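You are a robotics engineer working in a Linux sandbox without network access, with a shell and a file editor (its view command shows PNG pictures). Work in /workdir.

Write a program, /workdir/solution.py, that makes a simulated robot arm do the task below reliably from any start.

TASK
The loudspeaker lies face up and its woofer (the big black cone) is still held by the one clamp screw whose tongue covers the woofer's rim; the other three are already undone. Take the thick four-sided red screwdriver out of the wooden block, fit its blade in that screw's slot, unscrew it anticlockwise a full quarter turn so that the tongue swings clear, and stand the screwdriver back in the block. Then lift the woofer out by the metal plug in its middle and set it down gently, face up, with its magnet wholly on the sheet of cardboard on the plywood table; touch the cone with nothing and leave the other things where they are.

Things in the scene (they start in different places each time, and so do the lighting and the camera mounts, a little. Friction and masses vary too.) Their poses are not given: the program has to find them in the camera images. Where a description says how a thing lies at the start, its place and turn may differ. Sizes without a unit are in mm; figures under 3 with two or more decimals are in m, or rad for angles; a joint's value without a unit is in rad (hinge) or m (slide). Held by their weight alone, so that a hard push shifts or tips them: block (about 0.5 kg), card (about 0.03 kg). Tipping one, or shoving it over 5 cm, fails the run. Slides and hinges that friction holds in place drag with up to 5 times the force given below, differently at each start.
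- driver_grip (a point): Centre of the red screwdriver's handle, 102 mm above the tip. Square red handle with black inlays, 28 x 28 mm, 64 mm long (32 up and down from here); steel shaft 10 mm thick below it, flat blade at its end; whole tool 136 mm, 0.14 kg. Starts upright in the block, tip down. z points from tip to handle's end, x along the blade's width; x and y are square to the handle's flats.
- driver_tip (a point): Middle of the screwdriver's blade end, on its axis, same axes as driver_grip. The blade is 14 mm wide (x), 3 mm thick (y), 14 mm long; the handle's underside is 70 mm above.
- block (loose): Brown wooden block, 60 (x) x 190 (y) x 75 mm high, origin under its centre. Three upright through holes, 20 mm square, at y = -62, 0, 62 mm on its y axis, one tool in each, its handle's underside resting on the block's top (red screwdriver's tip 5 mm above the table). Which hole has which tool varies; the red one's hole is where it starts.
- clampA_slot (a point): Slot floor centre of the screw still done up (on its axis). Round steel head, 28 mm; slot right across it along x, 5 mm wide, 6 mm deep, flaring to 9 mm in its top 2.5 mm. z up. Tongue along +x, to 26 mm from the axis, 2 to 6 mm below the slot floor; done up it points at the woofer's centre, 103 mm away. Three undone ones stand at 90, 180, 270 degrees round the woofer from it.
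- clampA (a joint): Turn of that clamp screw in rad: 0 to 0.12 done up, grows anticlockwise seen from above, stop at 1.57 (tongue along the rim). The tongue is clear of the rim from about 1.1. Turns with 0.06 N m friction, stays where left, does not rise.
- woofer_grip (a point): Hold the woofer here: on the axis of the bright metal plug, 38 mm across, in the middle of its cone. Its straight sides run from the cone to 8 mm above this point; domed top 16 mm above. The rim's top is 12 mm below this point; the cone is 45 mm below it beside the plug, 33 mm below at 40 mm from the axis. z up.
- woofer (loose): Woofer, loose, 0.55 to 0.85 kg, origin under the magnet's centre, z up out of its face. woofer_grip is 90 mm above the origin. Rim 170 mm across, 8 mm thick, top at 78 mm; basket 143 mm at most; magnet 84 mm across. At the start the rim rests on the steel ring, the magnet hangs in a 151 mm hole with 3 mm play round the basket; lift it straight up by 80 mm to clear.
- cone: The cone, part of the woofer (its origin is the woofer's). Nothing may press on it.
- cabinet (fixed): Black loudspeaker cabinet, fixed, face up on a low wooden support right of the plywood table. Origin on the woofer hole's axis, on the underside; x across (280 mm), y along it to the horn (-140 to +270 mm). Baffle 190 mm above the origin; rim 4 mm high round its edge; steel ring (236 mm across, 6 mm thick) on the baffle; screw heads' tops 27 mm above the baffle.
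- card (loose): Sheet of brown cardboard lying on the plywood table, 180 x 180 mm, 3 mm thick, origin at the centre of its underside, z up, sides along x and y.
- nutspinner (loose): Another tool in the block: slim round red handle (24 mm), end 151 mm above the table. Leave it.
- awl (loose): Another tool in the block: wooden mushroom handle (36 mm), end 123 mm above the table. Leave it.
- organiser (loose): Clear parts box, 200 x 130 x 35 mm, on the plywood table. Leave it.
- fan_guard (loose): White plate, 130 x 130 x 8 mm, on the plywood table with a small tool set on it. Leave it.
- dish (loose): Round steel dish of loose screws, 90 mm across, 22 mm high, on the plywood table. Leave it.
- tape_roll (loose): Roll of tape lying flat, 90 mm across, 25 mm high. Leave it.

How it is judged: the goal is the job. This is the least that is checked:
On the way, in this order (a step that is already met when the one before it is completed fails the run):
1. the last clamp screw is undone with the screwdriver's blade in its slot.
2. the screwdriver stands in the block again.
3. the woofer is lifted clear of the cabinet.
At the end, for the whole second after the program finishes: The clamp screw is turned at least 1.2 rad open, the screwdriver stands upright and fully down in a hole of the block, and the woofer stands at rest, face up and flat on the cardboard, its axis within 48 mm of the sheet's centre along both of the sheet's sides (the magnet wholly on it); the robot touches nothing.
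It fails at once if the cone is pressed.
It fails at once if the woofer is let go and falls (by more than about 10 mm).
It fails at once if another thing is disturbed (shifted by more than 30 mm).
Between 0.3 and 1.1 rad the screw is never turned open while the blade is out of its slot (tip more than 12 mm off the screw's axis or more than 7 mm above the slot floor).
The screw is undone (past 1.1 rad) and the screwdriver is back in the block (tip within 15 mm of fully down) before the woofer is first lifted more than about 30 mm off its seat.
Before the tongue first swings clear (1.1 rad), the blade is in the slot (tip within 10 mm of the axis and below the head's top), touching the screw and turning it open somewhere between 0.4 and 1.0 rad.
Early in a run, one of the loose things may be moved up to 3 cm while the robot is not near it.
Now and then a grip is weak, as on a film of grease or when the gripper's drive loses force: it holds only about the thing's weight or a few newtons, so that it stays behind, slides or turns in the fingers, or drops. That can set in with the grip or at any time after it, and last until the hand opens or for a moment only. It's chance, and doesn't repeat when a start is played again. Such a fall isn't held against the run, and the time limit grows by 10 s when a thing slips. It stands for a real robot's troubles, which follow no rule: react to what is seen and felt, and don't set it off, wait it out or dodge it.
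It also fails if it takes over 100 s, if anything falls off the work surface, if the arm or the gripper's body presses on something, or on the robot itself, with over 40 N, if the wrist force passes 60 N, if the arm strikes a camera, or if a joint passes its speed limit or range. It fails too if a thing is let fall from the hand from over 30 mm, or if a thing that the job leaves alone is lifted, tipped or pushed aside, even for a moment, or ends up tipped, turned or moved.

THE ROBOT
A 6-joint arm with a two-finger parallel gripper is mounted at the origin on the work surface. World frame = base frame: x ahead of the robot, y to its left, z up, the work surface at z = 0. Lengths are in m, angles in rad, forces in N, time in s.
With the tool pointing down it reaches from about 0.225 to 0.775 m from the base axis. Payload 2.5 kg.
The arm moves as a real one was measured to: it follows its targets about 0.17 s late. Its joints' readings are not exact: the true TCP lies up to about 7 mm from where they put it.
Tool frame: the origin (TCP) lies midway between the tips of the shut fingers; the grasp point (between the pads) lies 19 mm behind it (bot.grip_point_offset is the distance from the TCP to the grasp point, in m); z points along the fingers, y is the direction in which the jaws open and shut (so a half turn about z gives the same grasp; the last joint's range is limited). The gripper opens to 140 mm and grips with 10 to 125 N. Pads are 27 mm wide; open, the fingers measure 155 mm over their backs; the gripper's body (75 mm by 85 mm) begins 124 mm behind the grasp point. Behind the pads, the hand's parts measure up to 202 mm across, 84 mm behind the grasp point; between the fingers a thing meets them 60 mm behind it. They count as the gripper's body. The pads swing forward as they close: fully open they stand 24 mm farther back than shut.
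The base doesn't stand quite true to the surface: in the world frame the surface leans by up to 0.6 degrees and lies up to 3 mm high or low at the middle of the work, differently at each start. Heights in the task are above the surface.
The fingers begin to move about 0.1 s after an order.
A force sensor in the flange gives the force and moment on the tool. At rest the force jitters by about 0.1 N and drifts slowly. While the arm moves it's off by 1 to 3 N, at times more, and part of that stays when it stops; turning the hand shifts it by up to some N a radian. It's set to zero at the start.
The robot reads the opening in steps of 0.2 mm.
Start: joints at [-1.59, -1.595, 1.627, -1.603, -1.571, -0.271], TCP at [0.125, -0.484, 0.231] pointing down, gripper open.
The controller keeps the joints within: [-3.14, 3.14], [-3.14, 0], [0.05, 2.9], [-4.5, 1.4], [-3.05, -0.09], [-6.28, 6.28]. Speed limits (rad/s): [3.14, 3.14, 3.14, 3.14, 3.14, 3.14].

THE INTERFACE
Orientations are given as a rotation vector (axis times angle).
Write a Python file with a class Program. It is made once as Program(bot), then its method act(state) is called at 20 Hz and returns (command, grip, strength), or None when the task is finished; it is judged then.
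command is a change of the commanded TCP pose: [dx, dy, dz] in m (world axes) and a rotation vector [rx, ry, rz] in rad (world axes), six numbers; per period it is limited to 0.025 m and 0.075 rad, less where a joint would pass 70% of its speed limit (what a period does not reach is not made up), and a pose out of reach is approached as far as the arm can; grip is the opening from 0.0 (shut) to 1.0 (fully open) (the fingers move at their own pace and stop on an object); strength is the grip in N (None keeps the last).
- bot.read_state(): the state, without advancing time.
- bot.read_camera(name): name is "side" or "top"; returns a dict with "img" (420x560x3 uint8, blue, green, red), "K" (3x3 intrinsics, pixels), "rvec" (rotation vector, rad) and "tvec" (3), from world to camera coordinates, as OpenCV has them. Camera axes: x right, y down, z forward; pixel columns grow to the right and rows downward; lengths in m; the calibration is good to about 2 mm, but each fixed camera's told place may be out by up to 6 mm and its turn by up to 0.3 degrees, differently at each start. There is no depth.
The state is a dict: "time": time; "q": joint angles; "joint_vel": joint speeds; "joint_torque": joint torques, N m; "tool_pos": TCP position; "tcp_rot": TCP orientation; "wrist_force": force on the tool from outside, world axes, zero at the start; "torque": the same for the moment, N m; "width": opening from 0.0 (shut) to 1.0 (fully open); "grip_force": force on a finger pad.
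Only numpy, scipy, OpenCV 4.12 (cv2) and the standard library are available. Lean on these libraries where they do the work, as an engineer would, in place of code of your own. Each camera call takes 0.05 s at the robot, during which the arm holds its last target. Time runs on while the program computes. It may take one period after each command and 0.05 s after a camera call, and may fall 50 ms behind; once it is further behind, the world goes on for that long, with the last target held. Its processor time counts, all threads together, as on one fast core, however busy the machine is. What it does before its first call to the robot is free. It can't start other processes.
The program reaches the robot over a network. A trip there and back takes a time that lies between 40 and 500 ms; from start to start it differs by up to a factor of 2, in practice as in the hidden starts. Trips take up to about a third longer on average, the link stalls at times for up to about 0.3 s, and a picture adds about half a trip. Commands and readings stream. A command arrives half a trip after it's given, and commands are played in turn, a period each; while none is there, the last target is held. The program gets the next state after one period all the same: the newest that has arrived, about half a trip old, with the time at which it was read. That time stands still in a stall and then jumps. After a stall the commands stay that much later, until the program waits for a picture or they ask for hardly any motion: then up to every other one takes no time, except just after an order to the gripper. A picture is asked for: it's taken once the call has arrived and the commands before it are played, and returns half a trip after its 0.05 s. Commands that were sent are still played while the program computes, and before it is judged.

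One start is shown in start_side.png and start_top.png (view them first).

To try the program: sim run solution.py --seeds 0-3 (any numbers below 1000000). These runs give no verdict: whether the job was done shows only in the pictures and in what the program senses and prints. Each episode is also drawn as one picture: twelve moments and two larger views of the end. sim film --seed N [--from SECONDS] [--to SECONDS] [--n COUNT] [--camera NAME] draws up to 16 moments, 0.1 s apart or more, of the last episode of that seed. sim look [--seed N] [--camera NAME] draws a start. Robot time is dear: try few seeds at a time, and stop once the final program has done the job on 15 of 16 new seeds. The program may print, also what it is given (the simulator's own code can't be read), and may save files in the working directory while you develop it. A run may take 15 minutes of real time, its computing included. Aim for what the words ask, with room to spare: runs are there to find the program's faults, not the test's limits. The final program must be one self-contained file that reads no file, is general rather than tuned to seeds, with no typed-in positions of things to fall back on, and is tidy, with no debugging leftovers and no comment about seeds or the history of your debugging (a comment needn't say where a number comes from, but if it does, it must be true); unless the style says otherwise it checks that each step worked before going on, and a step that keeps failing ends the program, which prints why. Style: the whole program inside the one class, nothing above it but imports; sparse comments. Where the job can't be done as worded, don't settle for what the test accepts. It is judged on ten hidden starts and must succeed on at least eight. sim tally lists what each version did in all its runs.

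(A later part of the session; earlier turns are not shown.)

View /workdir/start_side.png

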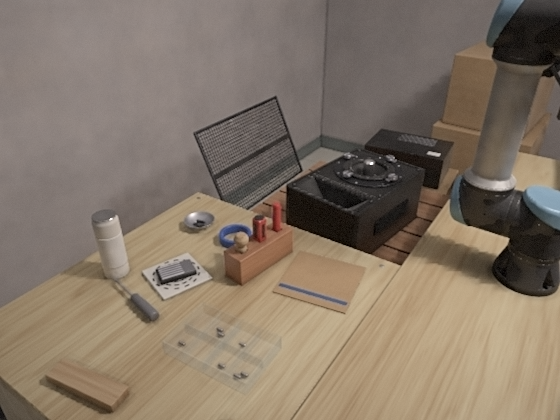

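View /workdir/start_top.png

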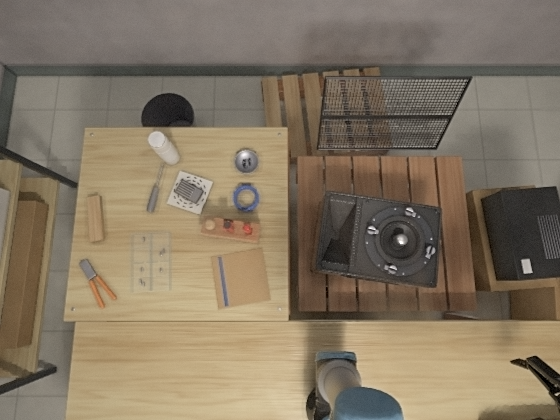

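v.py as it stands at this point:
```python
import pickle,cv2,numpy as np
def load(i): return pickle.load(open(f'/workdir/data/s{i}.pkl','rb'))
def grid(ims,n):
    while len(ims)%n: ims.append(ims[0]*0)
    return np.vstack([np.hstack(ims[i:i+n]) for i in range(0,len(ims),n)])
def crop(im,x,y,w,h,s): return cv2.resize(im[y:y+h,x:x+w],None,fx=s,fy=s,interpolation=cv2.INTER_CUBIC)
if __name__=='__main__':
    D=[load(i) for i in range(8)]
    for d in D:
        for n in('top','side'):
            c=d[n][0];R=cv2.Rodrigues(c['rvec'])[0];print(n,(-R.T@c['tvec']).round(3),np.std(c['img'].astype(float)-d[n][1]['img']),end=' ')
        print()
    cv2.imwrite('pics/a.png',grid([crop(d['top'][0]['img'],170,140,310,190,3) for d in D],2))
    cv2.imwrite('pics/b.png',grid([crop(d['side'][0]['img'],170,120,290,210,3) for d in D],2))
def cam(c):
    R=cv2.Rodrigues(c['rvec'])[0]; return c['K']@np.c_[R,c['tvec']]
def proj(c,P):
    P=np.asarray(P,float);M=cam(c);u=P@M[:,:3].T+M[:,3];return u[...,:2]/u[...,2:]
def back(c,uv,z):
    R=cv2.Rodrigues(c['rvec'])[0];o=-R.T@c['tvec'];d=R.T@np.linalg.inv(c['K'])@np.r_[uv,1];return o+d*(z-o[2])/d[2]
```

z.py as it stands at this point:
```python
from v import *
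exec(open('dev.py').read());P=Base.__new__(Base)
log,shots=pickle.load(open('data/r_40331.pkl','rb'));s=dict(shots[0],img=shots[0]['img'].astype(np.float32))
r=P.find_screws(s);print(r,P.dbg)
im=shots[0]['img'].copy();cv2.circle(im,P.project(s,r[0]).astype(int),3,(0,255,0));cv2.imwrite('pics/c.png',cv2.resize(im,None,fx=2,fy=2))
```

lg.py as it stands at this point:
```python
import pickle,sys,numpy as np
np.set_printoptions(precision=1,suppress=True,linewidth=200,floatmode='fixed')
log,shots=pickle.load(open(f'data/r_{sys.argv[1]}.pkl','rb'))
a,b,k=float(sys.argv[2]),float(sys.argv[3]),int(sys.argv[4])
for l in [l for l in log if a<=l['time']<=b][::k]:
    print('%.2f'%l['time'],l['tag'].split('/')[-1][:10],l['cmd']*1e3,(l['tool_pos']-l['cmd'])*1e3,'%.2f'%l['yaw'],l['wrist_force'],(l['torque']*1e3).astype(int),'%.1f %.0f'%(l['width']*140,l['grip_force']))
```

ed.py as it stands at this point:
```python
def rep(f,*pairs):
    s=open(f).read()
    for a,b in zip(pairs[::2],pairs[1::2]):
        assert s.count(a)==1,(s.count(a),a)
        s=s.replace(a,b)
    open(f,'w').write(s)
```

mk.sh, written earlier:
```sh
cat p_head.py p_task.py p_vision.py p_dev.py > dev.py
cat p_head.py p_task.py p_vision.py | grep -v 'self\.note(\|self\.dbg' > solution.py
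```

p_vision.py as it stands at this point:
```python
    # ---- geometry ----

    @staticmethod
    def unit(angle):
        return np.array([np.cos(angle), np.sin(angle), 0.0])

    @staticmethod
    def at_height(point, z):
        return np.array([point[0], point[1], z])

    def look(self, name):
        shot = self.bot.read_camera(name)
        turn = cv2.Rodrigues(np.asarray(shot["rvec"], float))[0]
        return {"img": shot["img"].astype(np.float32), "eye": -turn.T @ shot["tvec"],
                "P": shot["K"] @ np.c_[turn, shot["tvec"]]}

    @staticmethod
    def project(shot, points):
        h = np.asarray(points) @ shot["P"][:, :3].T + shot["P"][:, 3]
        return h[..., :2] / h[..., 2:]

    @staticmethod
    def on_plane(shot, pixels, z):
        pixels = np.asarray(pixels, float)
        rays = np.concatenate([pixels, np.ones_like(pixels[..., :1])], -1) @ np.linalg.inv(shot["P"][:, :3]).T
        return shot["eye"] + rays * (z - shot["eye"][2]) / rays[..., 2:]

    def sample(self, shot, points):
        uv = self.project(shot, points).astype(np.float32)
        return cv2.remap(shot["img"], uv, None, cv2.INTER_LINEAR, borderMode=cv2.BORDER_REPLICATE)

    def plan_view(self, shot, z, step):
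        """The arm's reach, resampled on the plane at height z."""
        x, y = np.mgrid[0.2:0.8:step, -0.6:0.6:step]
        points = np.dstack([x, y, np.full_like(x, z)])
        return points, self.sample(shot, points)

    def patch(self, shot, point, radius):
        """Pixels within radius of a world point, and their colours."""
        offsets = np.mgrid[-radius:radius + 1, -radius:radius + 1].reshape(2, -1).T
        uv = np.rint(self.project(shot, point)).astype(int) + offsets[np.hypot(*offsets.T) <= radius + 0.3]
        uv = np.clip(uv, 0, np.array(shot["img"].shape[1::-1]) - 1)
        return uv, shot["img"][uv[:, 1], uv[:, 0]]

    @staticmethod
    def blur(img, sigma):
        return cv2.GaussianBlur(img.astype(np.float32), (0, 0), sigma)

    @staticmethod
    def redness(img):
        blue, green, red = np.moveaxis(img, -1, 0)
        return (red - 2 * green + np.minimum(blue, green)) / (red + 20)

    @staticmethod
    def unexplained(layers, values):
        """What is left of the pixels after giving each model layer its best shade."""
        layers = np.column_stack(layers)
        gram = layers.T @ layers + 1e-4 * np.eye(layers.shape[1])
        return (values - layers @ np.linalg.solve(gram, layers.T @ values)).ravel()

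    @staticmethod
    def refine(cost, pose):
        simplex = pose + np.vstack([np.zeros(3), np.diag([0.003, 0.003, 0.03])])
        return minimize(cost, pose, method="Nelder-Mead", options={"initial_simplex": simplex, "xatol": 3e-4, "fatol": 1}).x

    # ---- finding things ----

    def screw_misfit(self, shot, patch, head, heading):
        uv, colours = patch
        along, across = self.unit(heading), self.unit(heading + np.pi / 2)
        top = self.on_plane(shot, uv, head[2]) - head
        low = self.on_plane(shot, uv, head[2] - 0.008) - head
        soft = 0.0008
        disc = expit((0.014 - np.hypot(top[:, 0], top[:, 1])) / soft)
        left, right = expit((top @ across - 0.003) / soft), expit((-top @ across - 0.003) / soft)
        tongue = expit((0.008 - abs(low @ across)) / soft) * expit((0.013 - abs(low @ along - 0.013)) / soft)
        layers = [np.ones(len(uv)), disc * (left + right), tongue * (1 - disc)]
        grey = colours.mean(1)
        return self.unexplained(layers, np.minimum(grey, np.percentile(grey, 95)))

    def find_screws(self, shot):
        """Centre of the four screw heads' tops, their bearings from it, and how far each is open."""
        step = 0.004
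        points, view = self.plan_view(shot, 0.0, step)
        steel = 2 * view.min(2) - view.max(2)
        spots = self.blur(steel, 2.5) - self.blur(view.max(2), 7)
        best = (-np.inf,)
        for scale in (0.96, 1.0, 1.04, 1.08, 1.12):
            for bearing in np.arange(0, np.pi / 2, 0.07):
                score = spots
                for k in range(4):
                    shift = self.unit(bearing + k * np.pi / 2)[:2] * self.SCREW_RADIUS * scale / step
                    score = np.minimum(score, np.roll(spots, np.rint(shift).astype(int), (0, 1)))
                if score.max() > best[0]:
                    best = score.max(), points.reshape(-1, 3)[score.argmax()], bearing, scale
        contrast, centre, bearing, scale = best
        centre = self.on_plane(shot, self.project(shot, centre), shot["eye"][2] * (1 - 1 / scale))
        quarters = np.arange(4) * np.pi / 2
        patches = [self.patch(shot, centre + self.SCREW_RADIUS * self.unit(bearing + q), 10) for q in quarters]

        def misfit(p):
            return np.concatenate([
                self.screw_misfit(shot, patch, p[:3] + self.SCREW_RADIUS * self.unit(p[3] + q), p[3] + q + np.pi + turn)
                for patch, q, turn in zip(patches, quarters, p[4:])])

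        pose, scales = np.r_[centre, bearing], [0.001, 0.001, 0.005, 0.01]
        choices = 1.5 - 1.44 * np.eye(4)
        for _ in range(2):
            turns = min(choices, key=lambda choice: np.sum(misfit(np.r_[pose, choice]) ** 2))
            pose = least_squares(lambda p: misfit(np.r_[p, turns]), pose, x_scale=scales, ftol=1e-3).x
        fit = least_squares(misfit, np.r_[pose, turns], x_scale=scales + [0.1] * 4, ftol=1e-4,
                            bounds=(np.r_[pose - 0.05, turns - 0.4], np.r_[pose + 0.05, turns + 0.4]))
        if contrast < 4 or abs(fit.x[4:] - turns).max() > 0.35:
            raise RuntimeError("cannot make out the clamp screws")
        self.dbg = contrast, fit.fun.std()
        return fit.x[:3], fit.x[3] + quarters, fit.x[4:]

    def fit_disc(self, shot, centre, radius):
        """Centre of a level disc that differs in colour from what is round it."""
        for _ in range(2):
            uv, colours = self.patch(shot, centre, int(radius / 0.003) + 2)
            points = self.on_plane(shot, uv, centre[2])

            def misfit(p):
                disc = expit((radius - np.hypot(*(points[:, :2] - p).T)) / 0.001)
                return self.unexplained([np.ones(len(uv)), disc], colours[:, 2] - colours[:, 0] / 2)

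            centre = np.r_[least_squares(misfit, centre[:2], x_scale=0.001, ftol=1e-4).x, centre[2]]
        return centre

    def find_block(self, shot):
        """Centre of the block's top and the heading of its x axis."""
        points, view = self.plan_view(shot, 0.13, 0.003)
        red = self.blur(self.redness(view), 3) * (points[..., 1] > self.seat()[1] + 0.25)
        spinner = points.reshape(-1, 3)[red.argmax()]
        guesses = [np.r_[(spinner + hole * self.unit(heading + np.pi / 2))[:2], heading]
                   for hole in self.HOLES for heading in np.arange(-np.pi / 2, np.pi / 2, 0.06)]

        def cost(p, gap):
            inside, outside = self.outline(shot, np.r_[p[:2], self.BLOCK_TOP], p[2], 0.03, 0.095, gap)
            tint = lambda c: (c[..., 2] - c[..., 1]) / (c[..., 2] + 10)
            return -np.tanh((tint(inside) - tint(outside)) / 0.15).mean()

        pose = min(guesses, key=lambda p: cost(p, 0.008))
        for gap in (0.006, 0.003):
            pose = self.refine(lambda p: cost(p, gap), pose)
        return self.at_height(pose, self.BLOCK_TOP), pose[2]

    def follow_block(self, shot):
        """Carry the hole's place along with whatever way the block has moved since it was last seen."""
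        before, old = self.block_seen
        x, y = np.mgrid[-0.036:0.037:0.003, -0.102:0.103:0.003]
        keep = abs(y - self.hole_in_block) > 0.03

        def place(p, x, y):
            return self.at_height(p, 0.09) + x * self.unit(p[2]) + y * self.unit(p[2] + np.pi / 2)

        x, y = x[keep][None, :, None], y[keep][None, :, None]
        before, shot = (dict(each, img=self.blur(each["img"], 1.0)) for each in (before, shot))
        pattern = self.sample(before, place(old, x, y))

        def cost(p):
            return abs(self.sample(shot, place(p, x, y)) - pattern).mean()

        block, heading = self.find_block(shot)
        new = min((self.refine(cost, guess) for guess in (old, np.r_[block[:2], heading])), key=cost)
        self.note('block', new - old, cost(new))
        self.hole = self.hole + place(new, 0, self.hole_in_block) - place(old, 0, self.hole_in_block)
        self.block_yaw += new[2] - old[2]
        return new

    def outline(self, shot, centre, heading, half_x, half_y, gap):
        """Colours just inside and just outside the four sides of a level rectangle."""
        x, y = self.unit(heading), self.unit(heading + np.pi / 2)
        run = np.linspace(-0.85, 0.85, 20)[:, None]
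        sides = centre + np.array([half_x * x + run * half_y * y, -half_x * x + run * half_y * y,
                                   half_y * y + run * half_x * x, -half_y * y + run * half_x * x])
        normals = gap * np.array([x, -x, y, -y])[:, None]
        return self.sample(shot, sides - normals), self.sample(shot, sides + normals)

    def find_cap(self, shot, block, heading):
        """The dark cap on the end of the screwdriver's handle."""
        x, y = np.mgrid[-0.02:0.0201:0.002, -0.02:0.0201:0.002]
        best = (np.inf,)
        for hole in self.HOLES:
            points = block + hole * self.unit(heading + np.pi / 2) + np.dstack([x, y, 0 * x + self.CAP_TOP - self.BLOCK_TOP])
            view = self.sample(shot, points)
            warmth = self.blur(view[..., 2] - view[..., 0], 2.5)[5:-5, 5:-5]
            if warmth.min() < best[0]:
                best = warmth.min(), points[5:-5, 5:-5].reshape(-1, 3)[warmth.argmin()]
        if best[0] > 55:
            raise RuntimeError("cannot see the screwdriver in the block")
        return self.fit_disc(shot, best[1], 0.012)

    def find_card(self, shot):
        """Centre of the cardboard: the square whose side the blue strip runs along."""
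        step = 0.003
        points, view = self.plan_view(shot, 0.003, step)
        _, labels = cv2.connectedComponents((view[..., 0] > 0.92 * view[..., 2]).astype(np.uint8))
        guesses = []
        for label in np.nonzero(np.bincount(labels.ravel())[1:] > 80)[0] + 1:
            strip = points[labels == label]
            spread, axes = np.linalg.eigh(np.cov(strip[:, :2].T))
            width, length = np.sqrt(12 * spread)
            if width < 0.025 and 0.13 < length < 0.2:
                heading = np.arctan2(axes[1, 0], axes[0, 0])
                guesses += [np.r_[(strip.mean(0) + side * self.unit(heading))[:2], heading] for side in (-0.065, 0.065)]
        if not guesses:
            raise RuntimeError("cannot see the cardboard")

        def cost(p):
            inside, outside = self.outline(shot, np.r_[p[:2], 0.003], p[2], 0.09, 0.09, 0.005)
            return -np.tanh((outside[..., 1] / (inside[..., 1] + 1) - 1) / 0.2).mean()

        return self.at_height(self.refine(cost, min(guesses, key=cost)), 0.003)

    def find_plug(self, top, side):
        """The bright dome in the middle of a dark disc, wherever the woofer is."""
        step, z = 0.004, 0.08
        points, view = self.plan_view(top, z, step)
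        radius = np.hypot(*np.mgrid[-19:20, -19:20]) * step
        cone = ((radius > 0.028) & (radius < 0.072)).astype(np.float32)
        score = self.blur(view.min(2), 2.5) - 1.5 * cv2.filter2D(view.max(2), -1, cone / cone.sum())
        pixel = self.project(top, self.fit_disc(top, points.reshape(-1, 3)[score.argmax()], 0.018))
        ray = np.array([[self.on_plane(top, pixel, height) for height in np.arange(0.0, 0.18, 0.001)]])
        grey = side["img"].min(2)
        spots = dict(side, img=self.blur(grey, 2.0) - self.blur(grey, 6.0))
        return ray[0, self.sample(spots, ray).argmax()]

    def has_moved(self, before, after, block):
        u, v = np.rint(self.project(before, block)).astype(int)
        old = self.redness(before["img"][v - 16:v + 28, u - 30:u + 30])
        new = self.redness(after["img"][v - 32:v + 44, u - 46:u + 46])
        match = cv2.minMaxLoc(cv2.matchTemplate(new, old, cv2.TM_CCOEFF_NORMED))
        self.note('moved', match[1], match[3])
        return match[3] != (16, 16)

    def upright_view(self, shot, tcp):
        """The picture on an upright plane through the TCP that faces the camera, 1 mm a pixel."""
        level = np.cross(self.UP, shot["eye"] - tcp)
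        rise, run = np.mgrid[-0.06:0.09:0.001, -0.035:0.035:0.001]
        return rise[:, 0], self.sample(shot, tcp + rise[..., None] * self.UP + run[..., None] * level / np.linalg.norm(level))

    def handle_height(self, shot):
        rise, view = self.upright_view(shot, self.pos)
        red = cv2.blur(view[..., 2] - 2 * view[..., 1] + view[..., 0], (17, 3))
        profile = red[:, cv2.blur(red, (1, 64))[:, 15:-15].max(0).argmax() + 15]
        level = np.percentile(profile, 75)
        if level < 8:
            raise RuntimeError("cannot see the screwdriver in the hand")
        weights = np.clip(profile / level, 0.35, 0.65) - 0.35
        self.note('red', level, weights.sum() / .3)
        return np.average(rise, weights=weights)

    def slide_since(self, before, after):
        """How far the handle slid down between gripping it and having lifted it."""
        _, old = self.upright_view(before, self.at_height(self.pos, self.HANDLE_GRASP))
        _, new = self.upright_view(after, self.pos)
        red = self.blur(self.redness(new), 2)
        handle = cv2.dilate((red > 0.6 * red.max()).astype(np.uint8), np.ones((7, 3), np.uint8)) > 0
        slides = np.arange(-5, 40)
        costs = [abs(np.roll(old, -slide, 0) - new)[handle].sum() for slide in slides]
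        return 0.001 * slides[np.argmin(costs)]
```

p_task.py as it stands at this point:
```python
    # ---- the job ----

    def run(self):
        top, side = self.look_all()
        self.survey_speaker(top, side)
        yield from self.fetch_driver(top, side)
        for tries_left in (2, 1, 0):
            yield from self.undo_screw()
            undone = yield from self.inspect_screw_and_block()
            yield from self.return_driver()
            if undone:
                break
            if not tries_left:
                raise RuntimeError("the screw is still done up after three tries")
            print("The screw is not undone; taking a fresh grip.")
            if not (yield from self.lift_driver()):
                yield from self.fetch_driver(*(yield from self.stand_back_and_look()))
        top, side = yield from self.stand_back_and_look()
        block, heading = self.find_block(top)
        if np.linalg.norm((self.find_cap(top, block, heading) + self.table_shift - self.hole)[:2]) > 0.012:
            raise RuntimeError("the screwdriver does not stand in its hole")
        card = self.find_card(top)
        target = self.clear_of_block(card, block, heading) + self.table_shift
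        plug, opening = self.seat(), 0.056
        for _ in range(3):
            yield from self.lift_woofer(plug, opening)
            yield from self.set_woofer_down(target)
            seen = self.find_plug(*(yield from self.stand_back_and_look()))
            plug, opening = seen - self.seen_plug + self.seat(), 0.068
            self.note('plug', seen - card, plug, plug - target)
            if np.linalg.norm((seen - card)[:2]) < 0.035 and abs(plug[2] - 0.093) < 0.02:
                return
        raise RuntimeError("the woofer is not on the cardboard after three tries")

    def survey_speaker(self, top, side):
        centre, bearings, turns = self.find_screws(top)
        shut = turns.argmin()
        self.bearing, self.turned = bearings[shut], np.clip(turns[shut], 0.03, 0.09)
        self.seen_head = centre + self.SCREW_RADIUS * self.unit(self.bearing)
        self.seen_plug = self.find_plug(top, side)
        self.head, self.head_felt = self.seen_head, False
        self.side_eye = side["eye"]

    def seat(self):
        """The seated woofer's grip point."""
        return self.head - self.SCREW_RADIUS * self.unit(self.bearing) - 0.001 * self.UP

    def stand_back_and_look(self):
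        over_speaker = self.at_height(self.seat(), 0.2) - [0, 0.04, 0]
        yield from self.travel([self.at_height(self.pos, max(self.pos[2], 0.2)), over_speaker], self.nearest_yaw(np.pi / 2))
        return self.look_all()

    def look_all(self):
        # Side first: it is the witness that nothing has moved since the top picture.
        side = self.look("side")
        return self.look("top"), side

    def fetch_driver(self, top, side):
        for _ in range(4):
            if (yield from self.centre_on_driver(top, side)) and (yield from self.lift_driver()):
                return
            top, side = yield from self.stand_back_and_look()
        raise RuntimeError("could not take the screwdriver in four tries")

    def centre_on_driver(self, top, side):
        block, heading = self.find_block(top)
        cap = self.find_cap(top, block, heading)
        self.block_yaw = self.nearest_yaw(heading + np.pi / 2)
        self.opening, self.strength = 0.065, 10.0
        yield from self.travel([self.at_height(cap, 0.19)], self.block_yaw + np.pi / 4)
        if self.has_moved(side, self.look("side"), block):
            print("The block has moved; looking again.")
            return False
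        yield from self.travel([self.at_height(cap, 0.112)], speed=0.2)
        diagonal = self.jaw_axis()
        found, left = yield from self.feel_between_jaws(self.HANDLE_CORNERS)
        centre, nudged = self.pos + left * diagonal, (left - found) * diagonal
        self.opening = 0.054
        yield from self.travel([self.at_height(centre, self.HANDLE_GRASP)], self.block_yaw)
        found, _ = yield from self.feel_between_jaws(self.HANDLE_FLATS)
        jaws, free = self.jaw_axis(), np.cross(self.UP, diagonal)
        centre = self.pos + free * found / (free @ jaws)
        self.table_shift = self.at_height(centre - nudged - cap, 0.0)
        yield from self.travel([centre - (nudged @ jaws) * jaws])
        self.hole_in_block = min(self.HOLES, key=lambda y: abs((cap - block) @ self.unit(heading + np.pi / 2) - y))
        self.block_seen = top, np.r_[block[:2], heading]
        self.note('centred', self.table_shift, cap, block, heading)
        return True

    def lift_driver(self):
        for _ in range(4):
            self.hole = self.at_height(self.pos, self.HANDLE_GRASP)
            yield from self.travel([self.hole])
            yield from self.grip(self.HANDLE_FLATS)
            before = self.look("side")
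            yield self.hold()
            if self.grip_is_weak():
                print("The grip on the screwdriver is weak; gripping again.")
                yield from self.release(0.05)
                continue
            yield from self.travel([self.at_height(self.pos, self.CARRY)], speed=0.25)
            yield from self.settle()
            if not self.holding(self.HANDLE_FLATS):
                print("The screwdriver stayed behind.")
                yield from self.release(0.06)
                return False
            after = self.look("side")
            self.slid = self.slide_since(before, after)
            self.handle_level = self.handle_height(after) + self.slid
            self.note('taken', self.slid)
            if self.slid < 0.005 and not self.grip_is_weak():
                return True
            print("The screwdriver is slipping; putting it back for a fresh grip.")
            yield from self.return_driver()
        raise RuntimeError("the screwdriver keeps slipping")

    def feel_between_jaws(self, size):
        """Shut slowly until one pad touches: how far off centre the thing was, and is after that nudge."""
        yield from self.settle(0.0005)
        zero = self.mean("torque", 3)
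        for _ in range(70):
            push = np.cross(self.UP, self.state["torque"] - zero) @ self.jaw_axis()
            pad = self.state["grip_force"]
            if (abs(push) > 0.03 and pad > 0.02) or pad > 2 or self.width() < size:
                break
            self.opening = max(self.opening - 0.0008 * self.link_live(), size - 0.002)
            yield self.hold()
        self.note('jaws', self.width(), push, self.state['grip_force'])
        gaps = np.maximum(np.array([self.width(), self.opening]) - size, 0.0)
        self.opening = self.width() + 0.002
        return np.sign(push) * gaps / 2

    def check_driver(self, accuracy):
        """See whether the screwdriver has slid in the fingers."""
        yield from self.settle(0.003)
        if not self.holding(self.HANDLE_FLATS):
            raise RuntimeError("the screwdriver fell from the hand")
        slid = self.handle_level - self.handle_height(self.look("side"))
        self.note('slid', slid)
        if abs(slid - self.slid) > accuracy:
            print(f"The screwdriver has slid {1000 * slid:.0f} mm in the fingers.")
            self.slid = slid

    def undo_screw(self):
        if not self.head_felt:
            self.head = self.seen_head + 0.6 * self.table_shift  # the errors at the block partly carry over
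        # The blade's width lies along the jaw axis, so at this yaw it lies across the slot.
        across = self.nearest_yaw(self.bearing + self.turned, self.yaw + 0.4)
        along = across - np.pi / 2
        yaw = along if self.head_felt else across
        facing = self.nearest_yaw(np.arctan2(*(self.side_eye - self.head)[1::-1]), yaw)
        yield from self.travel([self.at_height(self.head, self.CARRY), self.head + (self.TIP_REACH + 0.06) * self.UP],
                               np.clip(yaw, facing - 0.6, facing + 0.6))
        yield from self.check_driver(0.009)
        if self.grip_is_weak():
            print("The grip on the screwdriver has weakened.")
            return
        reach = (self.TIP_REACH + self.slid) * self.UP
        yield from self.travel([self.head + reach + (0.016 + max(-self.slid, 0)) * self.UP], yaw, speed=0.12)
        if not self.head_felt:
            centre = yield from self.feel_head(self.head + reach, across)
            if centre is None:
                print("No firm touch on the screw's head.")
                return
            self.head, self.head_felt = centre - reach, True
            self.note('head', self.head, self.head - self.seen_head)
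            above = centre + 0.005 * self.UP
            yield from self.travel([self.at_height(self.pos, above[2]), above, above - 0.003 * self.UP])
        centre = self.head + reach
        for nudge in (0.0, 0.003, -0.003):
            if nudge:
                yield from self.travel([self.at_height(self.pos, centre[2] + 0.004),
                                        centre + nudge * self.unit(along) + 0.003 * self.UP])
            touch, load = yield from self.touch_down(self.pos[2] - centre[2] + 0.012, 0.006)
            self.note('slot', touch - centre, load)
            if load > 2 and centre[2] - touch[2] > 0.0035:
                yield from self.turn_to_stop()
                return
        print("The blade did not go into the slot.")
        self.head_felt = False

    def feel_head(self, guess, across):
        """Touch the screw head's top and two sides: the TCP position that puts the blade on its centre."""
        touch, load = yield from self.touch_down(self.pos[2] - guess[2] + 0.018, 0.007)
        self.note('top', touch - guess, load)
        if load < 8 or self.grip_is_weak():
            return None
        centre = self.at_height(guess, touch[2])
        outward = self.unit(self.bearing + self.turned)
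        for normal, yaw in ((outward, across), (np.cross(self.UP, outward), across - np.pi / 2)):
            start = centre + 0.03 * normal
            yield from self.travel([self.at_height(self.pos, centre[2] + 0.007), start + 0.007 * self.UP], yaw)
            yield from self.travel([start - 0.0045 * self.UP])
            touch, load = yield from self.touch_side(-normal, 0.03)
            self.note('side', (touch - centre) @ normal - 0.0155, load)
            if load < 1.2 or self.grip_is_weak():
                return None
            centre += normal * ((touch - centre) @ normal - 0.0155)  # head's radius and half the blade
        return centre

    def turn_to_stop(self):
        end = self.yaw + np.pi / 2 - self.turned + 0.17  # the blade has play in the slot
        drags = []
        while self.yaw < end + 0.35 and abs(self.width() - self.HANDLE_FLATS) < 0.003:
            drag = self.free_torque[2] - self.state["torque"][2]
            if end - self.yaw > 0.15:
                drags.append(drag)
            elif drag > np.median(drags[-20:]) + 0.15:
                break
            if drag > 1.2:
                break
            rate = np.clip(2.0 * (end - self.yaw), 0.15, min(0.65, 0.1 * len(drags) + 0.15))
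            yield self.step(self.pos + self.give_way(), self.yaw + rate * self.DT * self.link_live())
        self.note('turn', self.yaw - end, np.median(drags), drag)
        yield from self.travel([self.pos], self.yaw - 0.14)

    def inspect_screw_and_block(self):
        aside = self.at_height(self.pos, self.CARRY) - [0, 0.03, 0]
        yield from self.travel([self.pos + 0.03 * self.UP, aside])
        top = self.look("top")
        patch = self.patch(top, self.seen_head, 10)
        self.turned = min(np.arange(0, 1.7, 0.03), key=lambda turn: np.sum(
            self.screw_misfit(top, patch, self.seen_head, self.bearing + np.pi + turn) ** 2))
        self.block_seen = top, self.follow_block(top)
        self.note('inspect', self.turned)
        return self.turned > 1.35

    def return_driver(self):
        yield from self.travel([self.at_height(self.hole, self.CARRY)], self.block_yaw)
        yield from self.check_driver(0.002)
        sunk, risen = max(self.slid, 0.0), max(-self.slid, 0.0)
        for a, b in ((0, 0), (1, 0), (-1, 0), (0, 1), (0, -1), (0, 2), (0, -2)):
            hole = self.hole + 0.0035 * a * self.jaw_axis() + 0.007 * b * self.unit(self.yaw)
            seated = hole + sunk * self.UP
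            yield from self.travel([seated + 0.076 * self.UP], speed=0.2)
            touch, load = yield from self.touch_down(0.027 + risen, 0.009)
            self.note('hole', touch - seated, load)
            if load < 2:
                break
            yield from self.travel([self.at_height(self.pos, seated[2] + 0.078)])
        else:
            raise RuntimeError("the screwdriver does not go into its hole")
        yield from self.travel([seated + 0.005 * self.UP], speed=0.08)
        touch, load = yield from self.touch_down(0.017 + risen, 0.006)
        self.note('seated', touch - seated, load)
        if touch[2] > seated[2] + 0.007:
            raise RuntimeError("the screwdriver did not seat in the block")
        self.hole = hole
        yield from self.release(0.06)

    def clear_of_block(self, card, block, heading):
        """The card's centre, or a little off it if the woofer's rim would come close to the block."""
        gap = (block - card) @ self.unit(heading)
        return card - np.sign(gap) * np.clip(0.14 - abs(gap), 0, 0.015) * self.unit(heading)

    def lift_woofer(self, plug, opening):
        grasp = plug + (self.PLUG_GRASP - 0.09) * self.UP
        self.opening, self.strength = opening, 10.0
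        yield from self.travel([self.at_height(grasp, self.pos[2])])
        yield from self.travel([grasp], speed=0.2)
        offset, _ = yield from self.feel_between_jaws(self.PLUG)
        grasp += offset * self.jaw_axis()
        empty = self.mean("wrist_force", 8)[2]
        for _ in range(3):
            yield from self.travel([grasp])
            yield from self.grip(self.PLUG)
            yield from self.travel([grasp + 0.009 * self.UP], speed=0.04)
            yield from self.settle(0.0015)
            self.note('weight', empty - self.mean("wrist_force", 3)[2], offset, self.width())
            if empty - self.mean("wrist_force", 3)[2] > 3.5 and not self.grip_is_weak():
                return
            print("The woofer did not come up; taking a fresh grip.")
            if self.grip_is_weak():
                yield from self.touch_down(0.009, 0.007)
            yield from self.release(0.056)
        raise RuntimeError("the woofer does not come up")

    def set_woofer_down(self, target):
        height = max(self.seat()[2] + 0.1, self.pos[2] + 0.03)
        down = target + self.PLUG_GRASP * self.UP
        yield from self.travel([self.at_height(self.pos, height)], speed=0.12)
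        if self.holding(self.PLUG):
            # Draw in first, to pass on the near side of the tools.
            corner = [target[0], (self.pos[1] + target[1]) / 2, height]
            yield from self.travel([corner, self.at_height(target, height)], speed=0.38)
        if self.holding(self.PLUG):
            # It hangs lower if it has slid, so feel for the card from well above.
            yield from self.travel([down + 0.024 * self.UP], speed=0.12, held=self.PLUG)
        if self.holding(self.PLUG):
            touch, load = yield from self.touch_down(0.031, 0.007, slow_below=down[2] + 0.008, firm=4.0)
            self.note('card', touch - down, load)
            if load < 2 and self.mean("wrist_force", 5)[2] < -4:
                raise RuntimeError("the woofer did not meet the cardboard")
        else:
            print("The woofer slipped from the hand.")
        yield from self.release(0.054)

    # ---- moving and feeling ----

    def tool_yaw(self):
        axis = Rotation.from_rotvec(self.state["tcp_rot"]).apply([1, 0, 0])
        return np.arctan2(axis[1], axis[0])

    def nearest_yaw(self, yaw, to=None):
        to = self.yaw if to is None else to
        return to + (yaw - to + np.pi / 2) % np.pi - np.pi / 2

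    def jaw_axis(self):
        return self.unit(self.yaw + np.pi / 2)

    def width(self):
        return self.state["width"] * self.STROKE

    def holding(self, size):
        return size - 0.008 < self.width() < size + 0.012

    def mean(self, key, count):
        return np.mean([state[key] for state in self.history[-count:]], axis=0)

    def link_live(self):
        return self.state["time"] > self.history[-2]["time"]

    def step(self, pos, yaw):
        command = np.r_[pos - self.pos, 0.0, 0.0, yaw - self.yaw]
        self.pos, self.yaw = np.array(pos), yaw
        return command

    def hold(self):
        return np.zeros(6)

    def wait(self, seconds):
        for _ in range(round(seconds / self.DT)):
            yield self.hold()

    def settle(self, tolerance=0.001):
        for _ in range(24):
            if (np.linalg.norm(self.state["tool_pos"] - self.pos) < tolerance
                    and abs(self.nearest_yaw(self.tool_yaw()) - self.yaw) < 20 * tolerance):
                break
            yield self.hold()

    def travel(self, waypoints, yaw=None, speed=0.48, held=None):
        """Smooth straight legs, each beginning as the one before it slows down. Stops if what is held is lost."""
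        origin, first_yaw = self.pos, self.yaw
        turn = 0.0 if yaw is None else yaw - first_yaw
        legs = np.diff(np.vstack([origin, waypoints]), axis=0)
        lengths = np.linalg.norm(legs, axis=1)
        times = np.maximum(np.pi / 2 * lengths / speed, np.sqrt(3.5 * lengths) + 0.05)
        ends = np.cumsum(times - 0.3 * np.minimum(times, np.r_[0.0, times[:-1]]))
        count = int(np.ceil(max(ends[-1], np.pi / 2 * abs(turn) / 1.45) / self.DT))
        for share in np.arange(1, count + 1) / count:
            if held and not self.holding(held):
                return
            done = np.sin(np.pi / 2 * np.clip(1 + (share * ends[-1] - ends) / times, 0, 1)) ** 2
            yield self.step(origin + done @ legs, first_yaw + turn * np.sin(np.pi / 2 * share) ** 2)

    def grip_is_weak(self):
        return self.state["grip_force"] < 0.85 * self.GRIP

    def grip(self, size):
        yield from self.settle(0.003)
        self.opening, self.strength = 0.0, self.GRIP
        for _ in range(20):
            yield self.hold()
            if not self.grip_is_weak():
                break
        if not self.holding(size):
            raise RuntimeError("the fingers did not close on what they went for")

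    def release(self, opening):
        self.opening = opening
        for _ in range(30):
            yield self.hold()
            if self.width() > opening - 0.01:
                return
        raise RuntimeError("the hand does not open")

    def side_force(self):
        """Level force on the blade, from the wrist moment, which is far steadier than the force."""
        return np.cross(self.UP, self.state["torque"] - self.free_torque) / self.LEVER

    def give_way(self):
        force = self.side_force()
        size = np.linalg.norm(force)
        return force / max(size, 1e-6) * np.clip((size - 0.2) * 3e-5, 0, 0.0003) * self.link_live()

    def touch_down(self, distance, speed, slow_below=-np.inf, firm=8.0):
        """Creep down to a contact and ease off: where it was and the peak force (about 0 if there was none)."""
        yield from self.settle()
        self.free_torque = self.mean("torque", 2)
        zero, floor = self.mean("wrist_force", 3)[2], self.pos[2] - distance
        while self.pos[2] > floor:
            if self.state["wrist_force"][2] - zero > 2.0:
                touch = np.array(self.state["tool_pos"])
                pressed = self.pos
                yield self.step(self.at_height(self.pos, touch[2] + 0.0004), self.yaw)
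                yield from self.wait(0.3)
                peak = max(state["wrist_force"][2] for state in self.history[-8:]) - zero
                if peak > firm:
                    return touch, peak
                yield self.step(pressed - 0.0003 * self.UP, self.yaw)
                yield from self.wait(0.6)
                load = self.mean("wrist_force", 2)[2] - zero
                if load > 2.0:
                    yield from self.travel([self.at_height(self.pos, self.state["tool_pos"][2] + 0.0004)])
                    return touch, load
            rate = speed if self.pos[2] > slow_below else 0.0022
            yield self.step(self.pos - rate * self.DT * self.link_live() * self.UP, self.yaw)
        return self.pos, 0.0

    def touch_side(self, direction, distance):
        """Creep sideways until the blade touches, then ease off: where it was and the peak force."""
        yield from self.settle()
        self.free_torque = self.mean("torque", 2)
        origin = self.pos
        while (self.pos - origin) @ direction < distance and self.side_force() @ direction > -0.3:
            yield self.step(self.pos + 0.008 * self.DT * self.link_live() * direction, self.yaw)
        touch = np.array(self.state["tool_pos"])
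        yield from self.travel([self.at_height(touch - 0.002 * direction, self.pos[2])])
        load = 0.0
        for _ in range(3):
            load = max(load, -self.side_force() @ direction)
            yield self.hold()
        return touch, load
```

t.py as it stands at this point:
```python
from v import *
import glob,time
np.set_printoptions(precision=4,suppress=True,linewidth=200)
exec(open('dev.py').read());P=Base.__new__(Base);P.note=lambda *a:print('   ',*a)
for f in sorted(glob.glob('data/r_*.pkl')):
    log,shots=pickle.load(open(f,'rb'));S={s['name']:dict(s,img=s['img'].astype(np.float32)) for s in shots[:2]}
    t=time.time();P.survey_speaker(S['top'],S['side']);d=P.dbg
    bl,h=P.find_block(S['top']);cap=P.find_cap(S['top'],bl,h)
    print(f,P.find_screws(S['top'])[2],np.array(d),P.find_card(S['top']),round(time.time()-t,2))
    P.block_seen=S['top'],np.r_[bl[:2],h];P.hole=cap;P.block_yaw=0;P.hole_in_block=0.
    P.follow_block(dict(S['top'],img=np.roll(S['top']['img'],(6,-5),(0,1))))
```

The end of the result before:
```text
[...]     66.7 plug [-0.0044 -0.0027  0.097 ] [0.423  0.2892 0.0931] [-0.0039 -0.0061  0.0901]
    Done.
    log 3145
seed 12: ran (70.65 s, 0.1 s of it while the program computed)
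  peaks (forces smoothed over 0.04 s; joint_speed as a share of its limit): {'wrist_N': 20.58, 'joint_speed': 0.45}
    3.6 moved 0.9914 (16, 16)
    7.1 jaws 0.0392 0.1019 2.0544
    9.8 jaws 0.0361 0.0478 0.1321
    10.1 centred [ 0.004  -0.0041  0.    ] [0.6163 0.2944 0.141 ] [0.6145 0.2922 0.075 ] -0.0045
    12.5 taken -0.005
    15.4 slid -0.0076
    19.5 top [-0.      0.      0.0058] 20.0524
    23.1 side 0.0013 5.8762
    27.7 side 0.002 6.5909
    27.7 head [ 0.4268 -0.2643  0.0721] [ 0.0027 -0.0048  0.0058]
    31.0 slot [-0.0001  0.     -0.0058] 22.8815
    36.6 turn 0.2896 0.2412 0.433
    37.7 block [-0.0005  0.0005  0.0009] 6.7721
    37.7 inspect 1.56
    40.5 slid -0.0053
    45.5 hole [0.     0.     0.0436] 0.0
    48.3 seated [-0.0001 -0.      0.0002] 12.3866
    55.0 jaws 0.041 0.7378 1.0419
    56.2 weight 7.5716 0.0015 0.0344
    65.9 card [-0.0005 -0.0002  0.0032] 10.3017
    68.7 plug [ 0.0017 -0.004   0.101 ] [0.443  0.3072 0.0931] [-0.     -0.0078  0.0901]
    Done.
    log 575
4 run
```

```bash
cd /workdir; cat > z.py <<'E'
from v import *
import sys
A=[]
for nm in sys.argv[1:]:
    log,shots=pickle.load(open(f'data/r_{nm}.pkl','rb'));T=[s for s in shots if s['name']=='top']
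    for im in(T[0]['img'],T[1]['img'],(128+2*(T[-1]['img'].astype(int)-T[0]['img'])).clip(0,255).astype(np.uint8)):A.append(crop(im,130,140,340,190,1.8))
cv2.imwrite('pics/c.png',grid(A,3))
E
python3 z.py 3145 575 4984; python3 lg.py 4984 54 58.3 3
```

View /workdir/pics/c.png

```text
54.00 feel_betwe [ 541.9 -281.7   44.0] [-0.0 -0.0  0.0] -1.57 [-0.0  0.1  0.6] [ 5 -8 -5] 38.5 0
54.16 grip [ 541.9 -281.7   44.0] [-0.1 -0.0  0.1] -1.57 [-1.2  1.1  2.4] [150 406 -21] 37.3 10
54.32 grip [ 541.9 -281.7   44.0] [-0.1 -0.0  0.1] -1.57 [-1.7  1.0  2.9] [241 494 -22] 36.8 20
54.47 travel [ 541.9 -281.7   45.3] [ 0.2 -0.2 -0.9] -1.57 [-0.0  0.6  4.8] [180 204   6] 34.7 70
54.61 travel [ 541.9 -281.7   50.2] [ 0.2 -0.2 -5.8] -1.57 [-0.3  0.7  4.6] [137  97 -79] 34.7 70
54.76 travel [ 541.9 -281.7   53.0] [-0.0  0.1 -8.3] -1.57 [ 0.9  0.0 -1.5] [ -33 -343  -17] 36.8 20
54.92 settle [ 541.9 -281.7   53.0] [-0.0  0.1 -4.6] -1.57 [ 1.0  0.5 -1.4] [   1 -247  -28] 36.8 19
55.06 settle [ 541.9 -281.7   53.0] [-0.0  0.0 -1.3] -1.57 [ 0.6  0.2 -1.2] [  13 -122  -14] 36.8 17
55.21 touch_down [ 541.9 -281.7   52.0] [-0.0  0.0  0.8] -1.57 [ 0.5  0.1 -1.5] [ -16 -190  -14] 36.8 17
55.35 touch_down [ 541.9 -281.7   53.2] [ 0.0  0.0 -0.4] -1.57 [0.2 0.5 1.0] [149 -25 -10] 36.6 20
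55.52 wait [ 541.9 -281.7   53.2] [ 0.0 -0.1 -1.0] -1.57 [-0.5  0.0  2.0] [ 26 158  -8] 36.6 20
55.67 wait [ 541.9 -281.7   53.2] [-0.0  0.0 -0.7] -1.57 [ 0.3 -0.0 -1.7] [ -45 -239  -33] 36.6 20
55.82 wait [ 541.9 -281.7   51.0] [0.0 0.0 2.0] -1.57 [ 0.6  0.1 -1.7] [ -65 -318  -23] 36.6 20
55.96 wait [ 541.9 -281.7   51.0] [ 0.0 -0.0  1.7] -1.57 [-0.6  0.4  2.4] [ 58 222 -14] 36.6 20
56.11 wait [ 541.9 -281.7   51.0] [ 0.0 -0.1  0.5] -1.57 [-0.4  0.1  2.6] [ 12 136 -11] 36.6 21
56.27 wait [ 541.9 -281.7   51.0] [ 0.0 -0.1  0.2] -1.57 [-0.5 -0.1  2.4] [ 30 168 -19] 36.6 21
56.41 travel [ 541.9 -281.7   51.6] [ 0.0 -0.1 -0.4] -1.57 [-0.5  0.1  2.2] [ 27 171 -22] 36.6 21
56.56 release [ 541.9 -281.7   51.6] [ 0.0 -0.1 -0.4] -1.57 [-0.1 -0.0  1.8] [ -5 136 -24] 36.6 21
56.72 release [ 541.9 -281.7   51.6] [-0.0 -0.0 -0.2] -1.57 [ 0.0  0.2 -0.0] [ 19 -29  -7] 40.5 0
56.87 travel [ 541.9 -281.7   46.6] [-0.0 -0.0  4.9] -1.57 [-0.1  0.1  0.2] [  7 -24   0] 55.9 0
57.02 settle [ 541.9 -281.7   44.0] [ 0.0 -0.0  7.3] -1.57 [0.2 0.5 0.3] [ 7 -7 -8] 55.9 0
57.17 settle [ 541.9 -281.7   44.0] [ 0.0 -0.0  3.9] -1.57 [0.4 0.5 0.0] [ 14 -11 -12] 55.9 0
57.30 grip [ 541.9 -281.7   44.0] [-0.1  0.0  0.9] -1.57 [0.2 0.5 0.1] [ 11 -19  -1] 55.9 0
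57.47 grip [ 541.9 -281.7   44.0] [-0.0  0.0  0.1] -1.57 [-0.2  0.3 -0.0] [ -3 -16   0] 53.7 0
57.62 travel [ 541.9 -281.7   45.3] [ 0.2 -0.2 -0.9] -1.57 [-0.0  0.7  5.5] [173 132   6] 34.7 70
57.77 travel [ 541.9 -281.7   50.2] [ 0.2 -0.2 -5.8] -1.57 [0.1 0.7 4.9] [132  71   0] 34.7 70
57.92 travel [ 541.9 -281.7   53.0] [-0.3  0.2 -8.2] -1.57 [-0.5  0.3 -6.4] [26 40 -2] 34.7 69
58.07 settle [ 541.9 -281.7   53.0] [-0.4  0.3 -4.6] -1.57 [ 0.2 -0.1 -6.4] [-27 -28  -6] 34.7 69
58.22 settle [ 541.9 -281.7   53.0] [-0.3  0.3 -1.5] -1.57 [-0.1  0.2 -6.1] [-46 -27 -13] 34.7 69
```

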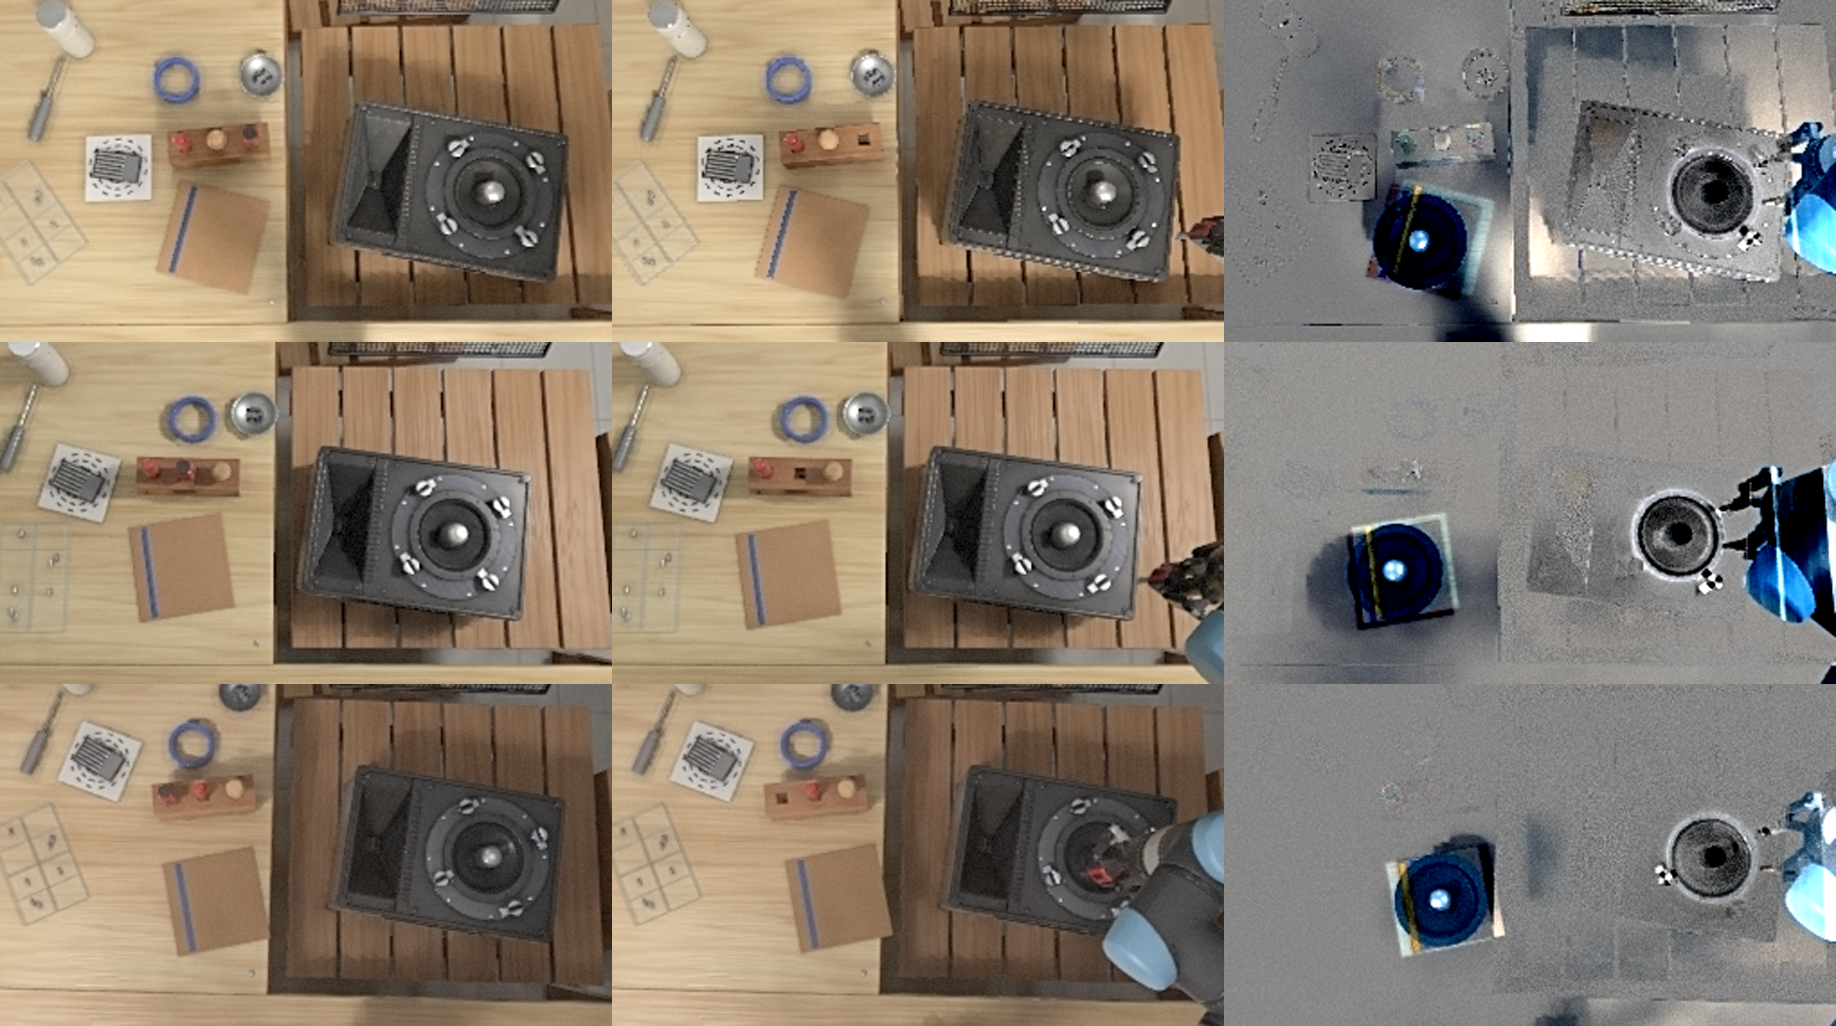

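```bash
cd /workdir; python3 - <<'E'
from ed import rep
rep('p_vision.py','''        before, shot = (dict(each, img=self.blur(each["img"], 1.0)) for each in (before, shot))
''','''        before, shot = self.detail(before), self.detail(shot)
''','''    @staticmethod
    def redness''','''    def detail(self, shot):
        """The picture without its overall lighting."""
        log = np.log(shot["img"] + 20)
        return dict(shot, img=self.blur(log, 1.0) - self.blur(log, 3.0))

    @staticmethod
    def redness''','np.arange(-5, 40)','np.arange(40)')
rep('p_task.py','''self.GRIP
        for _ in range(20):
            yield self.hold()
            if not self.grip_is_weak():
                break
''','''self.GRIP
        yield from self.wait(0.4)
        for _ in range(14):
            if not self.grip_is_weak():
                break
            yield self.hold()
''','0, 0.015) * self.unit','0, 0.022) * self.unit','< 0.035 and','< 0.04 and',
'slow_below=down[2] + 0.008','slow_below=down[2] + 0.007')
E
sh mk.sh; cat > t2.py <<'E'
from v import *
import glob
np.set_printoptions(precision=4,suppress=True,linewidth=200)
exec(open('dev.py').read());P=Base.__new__(Base);P.note=lambda *a:print('   ',*a)
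for f in sorted(glob.glob('data/r_*.pkl')):
    log,shots=pickle.load(open(f,'rb'));S=[dict(s,img=s['img'].astype(np.float32)) for s in shots if s['name']=='top']
    if len(S)<4: continue
    a,b=S[-4],S[-3];P.head=np.array([.5,-.25,.06]);P.bearing=0
    bl,h=P.find_block(a)
    try:cap=P.find_cap(a,bl,h)
    except RuntimeError: print(f,'no cap');continue
    P.block_seen=a,np.r_[bl[:2],h];P.hole=cap;P.block_yaw=0;P.hole_in_block=min(P.HOLES,key=lambda y:abs((cap-bl)[1]-y));print(f,end='');P.follow_block(b)
E
python3 t2.py
(cat dev.py; cat <<'E'
    n=0
    def set_woofer_down(s,t):
        s.n+=1
        yield from Base.set_woofer_down(s,t+[-.045,-.03,0] if s.n==1 else t)
    m=0
    def has_moved(s,a,b,bl):
        s.m+=1
        return Base.has_moved(s,a,dict(b,img=np.roll(b['img'],3,1)) if s.m==1 else b,bl)
E
) > inj1.py
(cat dev.py; cat <<'E'
    n=0
    def turn_to_stop(s):
        s.n+=1
        for i,c in enumerate(Base.turn_to_stop(s)):
            yield c
            if s.n==1 and i>30:
                yield from s.travel([s.pos],s.yaw-.14); return
E
) > inj2.py
(sim run inj1.py --seeds 13; sim run inj2.py --seeds 14) | grep -v ' red \|drawn\|printed'
```

```text
data/r_3145.pkl    block [-0.     -0.0005 -0.0315] 0.02861833
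data/r_37562.pkl    block [0.0001 0.     0.0028] 0.0077993153
data/r_39295.pkl    block [-0.      0.     -0.0003] 0.0051757423
data/r_39380.pkl    block [-0.     -0.0004 -0.0007] 0.014558959
data/r_39475.pkl    block [ 0.0001  0.     -0.0006] 0.018628323
data/r_39486.pkl    block [0.0001 0.     0.0013] 0.005532801
data/r_39667.pkl    block [0.     0.     0.0011] 0.008189092
data/r_40228.pkl    block [0.0001 0.0002 0.0003] 0.014439317
data/r_42083.pkl    block [ 0.0001 -0.     -0.0017] 0.004911451
data/r_43050.pkl    block [0. 0. 0.] 0.0043279924
data/r_4568.pkl    block [ 0.0003 -0.     -0.003 ] 0.021509876
data/r_4984.pkl    block [ 0.0001  0.0001 -0.0002] 0.008534322
data/r_575.pkl    block [ 0.0004 -0.     -0.0049] 0.021820923
seed 13: stopped at 110.01 s: out of time (110.01 s, 0.08 s of it while the program computed)
  peaks (forces smoothed over 0.04 s; joint_speed as a share of its limit): {'wrist_N': 22.32, 'joint_speed': 0.69}
    3.7 moved 0.9962 (19, 16)
    The block has moved; looking again.
    9.0 moved 0.9965 (16, 16)
    12.3 jaws 0.0434 -0.0519 0.0822
    15.5 jaws 0.0318 -0.1186 0.178
    15.7 centred [-0.0033  0.0005  0.    ] [0.5957 0.3292 0.141 ] [0.5923 0.2696 0.075 ] -0.0196
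    18.4 taken 0.0
    21.3 slid -0.002
    26.5 top [-0.0001  0.0001 -0.0033] 25.1068
    30.7 side -0.0023 6.8502
    34.9 side 0.0064 7.0086
    34.9 head [ 0.4364 -0.2093  0.0655] [-0.     -0.0062 -0.0033]
    38.0 slot [-0.    -0.    -0.006] 24.5752
    43.8 turn 0.3443 0.2409 0.419
    44.9 block [-0.0001 -0.0001  0.0016] 0.0125
    44.9 inspect 1.56
    48.5 slid -0.0032
    The screwdriver has slid -3 mm in the fingers.
    53.1 hole [-0.0023 -0.0088  0.0621] 17.5636
    57.0 hole [-0.0023 -0.0088  0.0621] 17.3476
    60.2 hole [-0.0022 -0.0088  0.0699] 17.4406
    63.2 hole [-0.0023 -0.0088  0.0702] 18.563
    68.4 hole [0.     0.     0.0454] 0.0
    71.8 seated [-0.0022 -0.0088  0.0003] 16.441
    79.5 jaws 0.0433 0.3871 0.5673
    82.8 weight 8.6964 0.0026 0.0345
    93.1 card [-0.0027 -0.009   0.0034] 8.2615
    96.0 plug [-0.0503 -0.0192  0.096 ] [0.3704 0.3164 0.0925] [-0.0492 -0.0252  0.0895]
    102.9 jaws 0.0426 0.4369 0.6204
    106.3 weight 8.4925 0.0023 0.0345
1 run
seed 14: ran (93.15 s, 0.17 s of it while the program computed)
  peaks (forces smoothed over 0.04 s; joint_speed as a share of its limit): {'wrist_N': 16.27, 'joint_speed': 0.45}
    3.6 moved 0.9772 (16, 16)
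    6.6 jaws 0.0434 0.0997 0.1597
    8.9 jaws 0.0412 0.1417 0.184
    9.2 centred [ 0.008  -0.0052  0.    ] [0.5645 0.3249 0.141 ] [0.5649 0.3226 0.075 ] -0.0043
    11.7 taken 0.0
    14.2 slid -0.0037
    18.8 top [-0.0001  0.     -0.0018] 17.4903
    23.2 side -0.0036 5.3331
    28.1 side 0.0002 4.9497
    28.1 head [ 0.5437 -0.1624  0.0681] [ 0.0046 -0.0067 -0.0018]
    31.2 slot [ 0.      0.     -0.0061] 19.0583
    33.9 block [-0.      0.     -0.0008] 0.0106
    33.9 inspect 0.69
    36.2 slid -0.0004
    40.6 hole [0.    0.    0.049] 0.0
    43.3 seated [-0.0001 -0.      0.0002] 13.2387
    The screw is not undone; taking a fresh grip.
    46.2 taken 0.0
    48.6 slid -0.0026
    54.4 slot [ 0.     0.    -0.006] 17.7774
    58.2 turn 0.1966 0.0892 0.2579
    59.3 block [-0.      0.     -0.0003] 0.0043
    59.3 inspect 1.53
    61.6 slid -0.0001
    66.0 hole [0.    0.    0.049] 0.0
    68.7 seated [-0.      0.      0.0002] 14.2654
    75.5 jaws 0.0393 -0.4741 0.7075
    76.8 weight 8.5317 -0.0007 0.0345
    88.4 card [-0.0005 -0.0002 -0.0007] 8.2138
    91.3 plug [-0.0062 -0.0053  0.101 ] [0.4321 0.3279 0.0911] [-0.0009 -0.0071  0.0881]
    Done.
    log 1550
1 run
```

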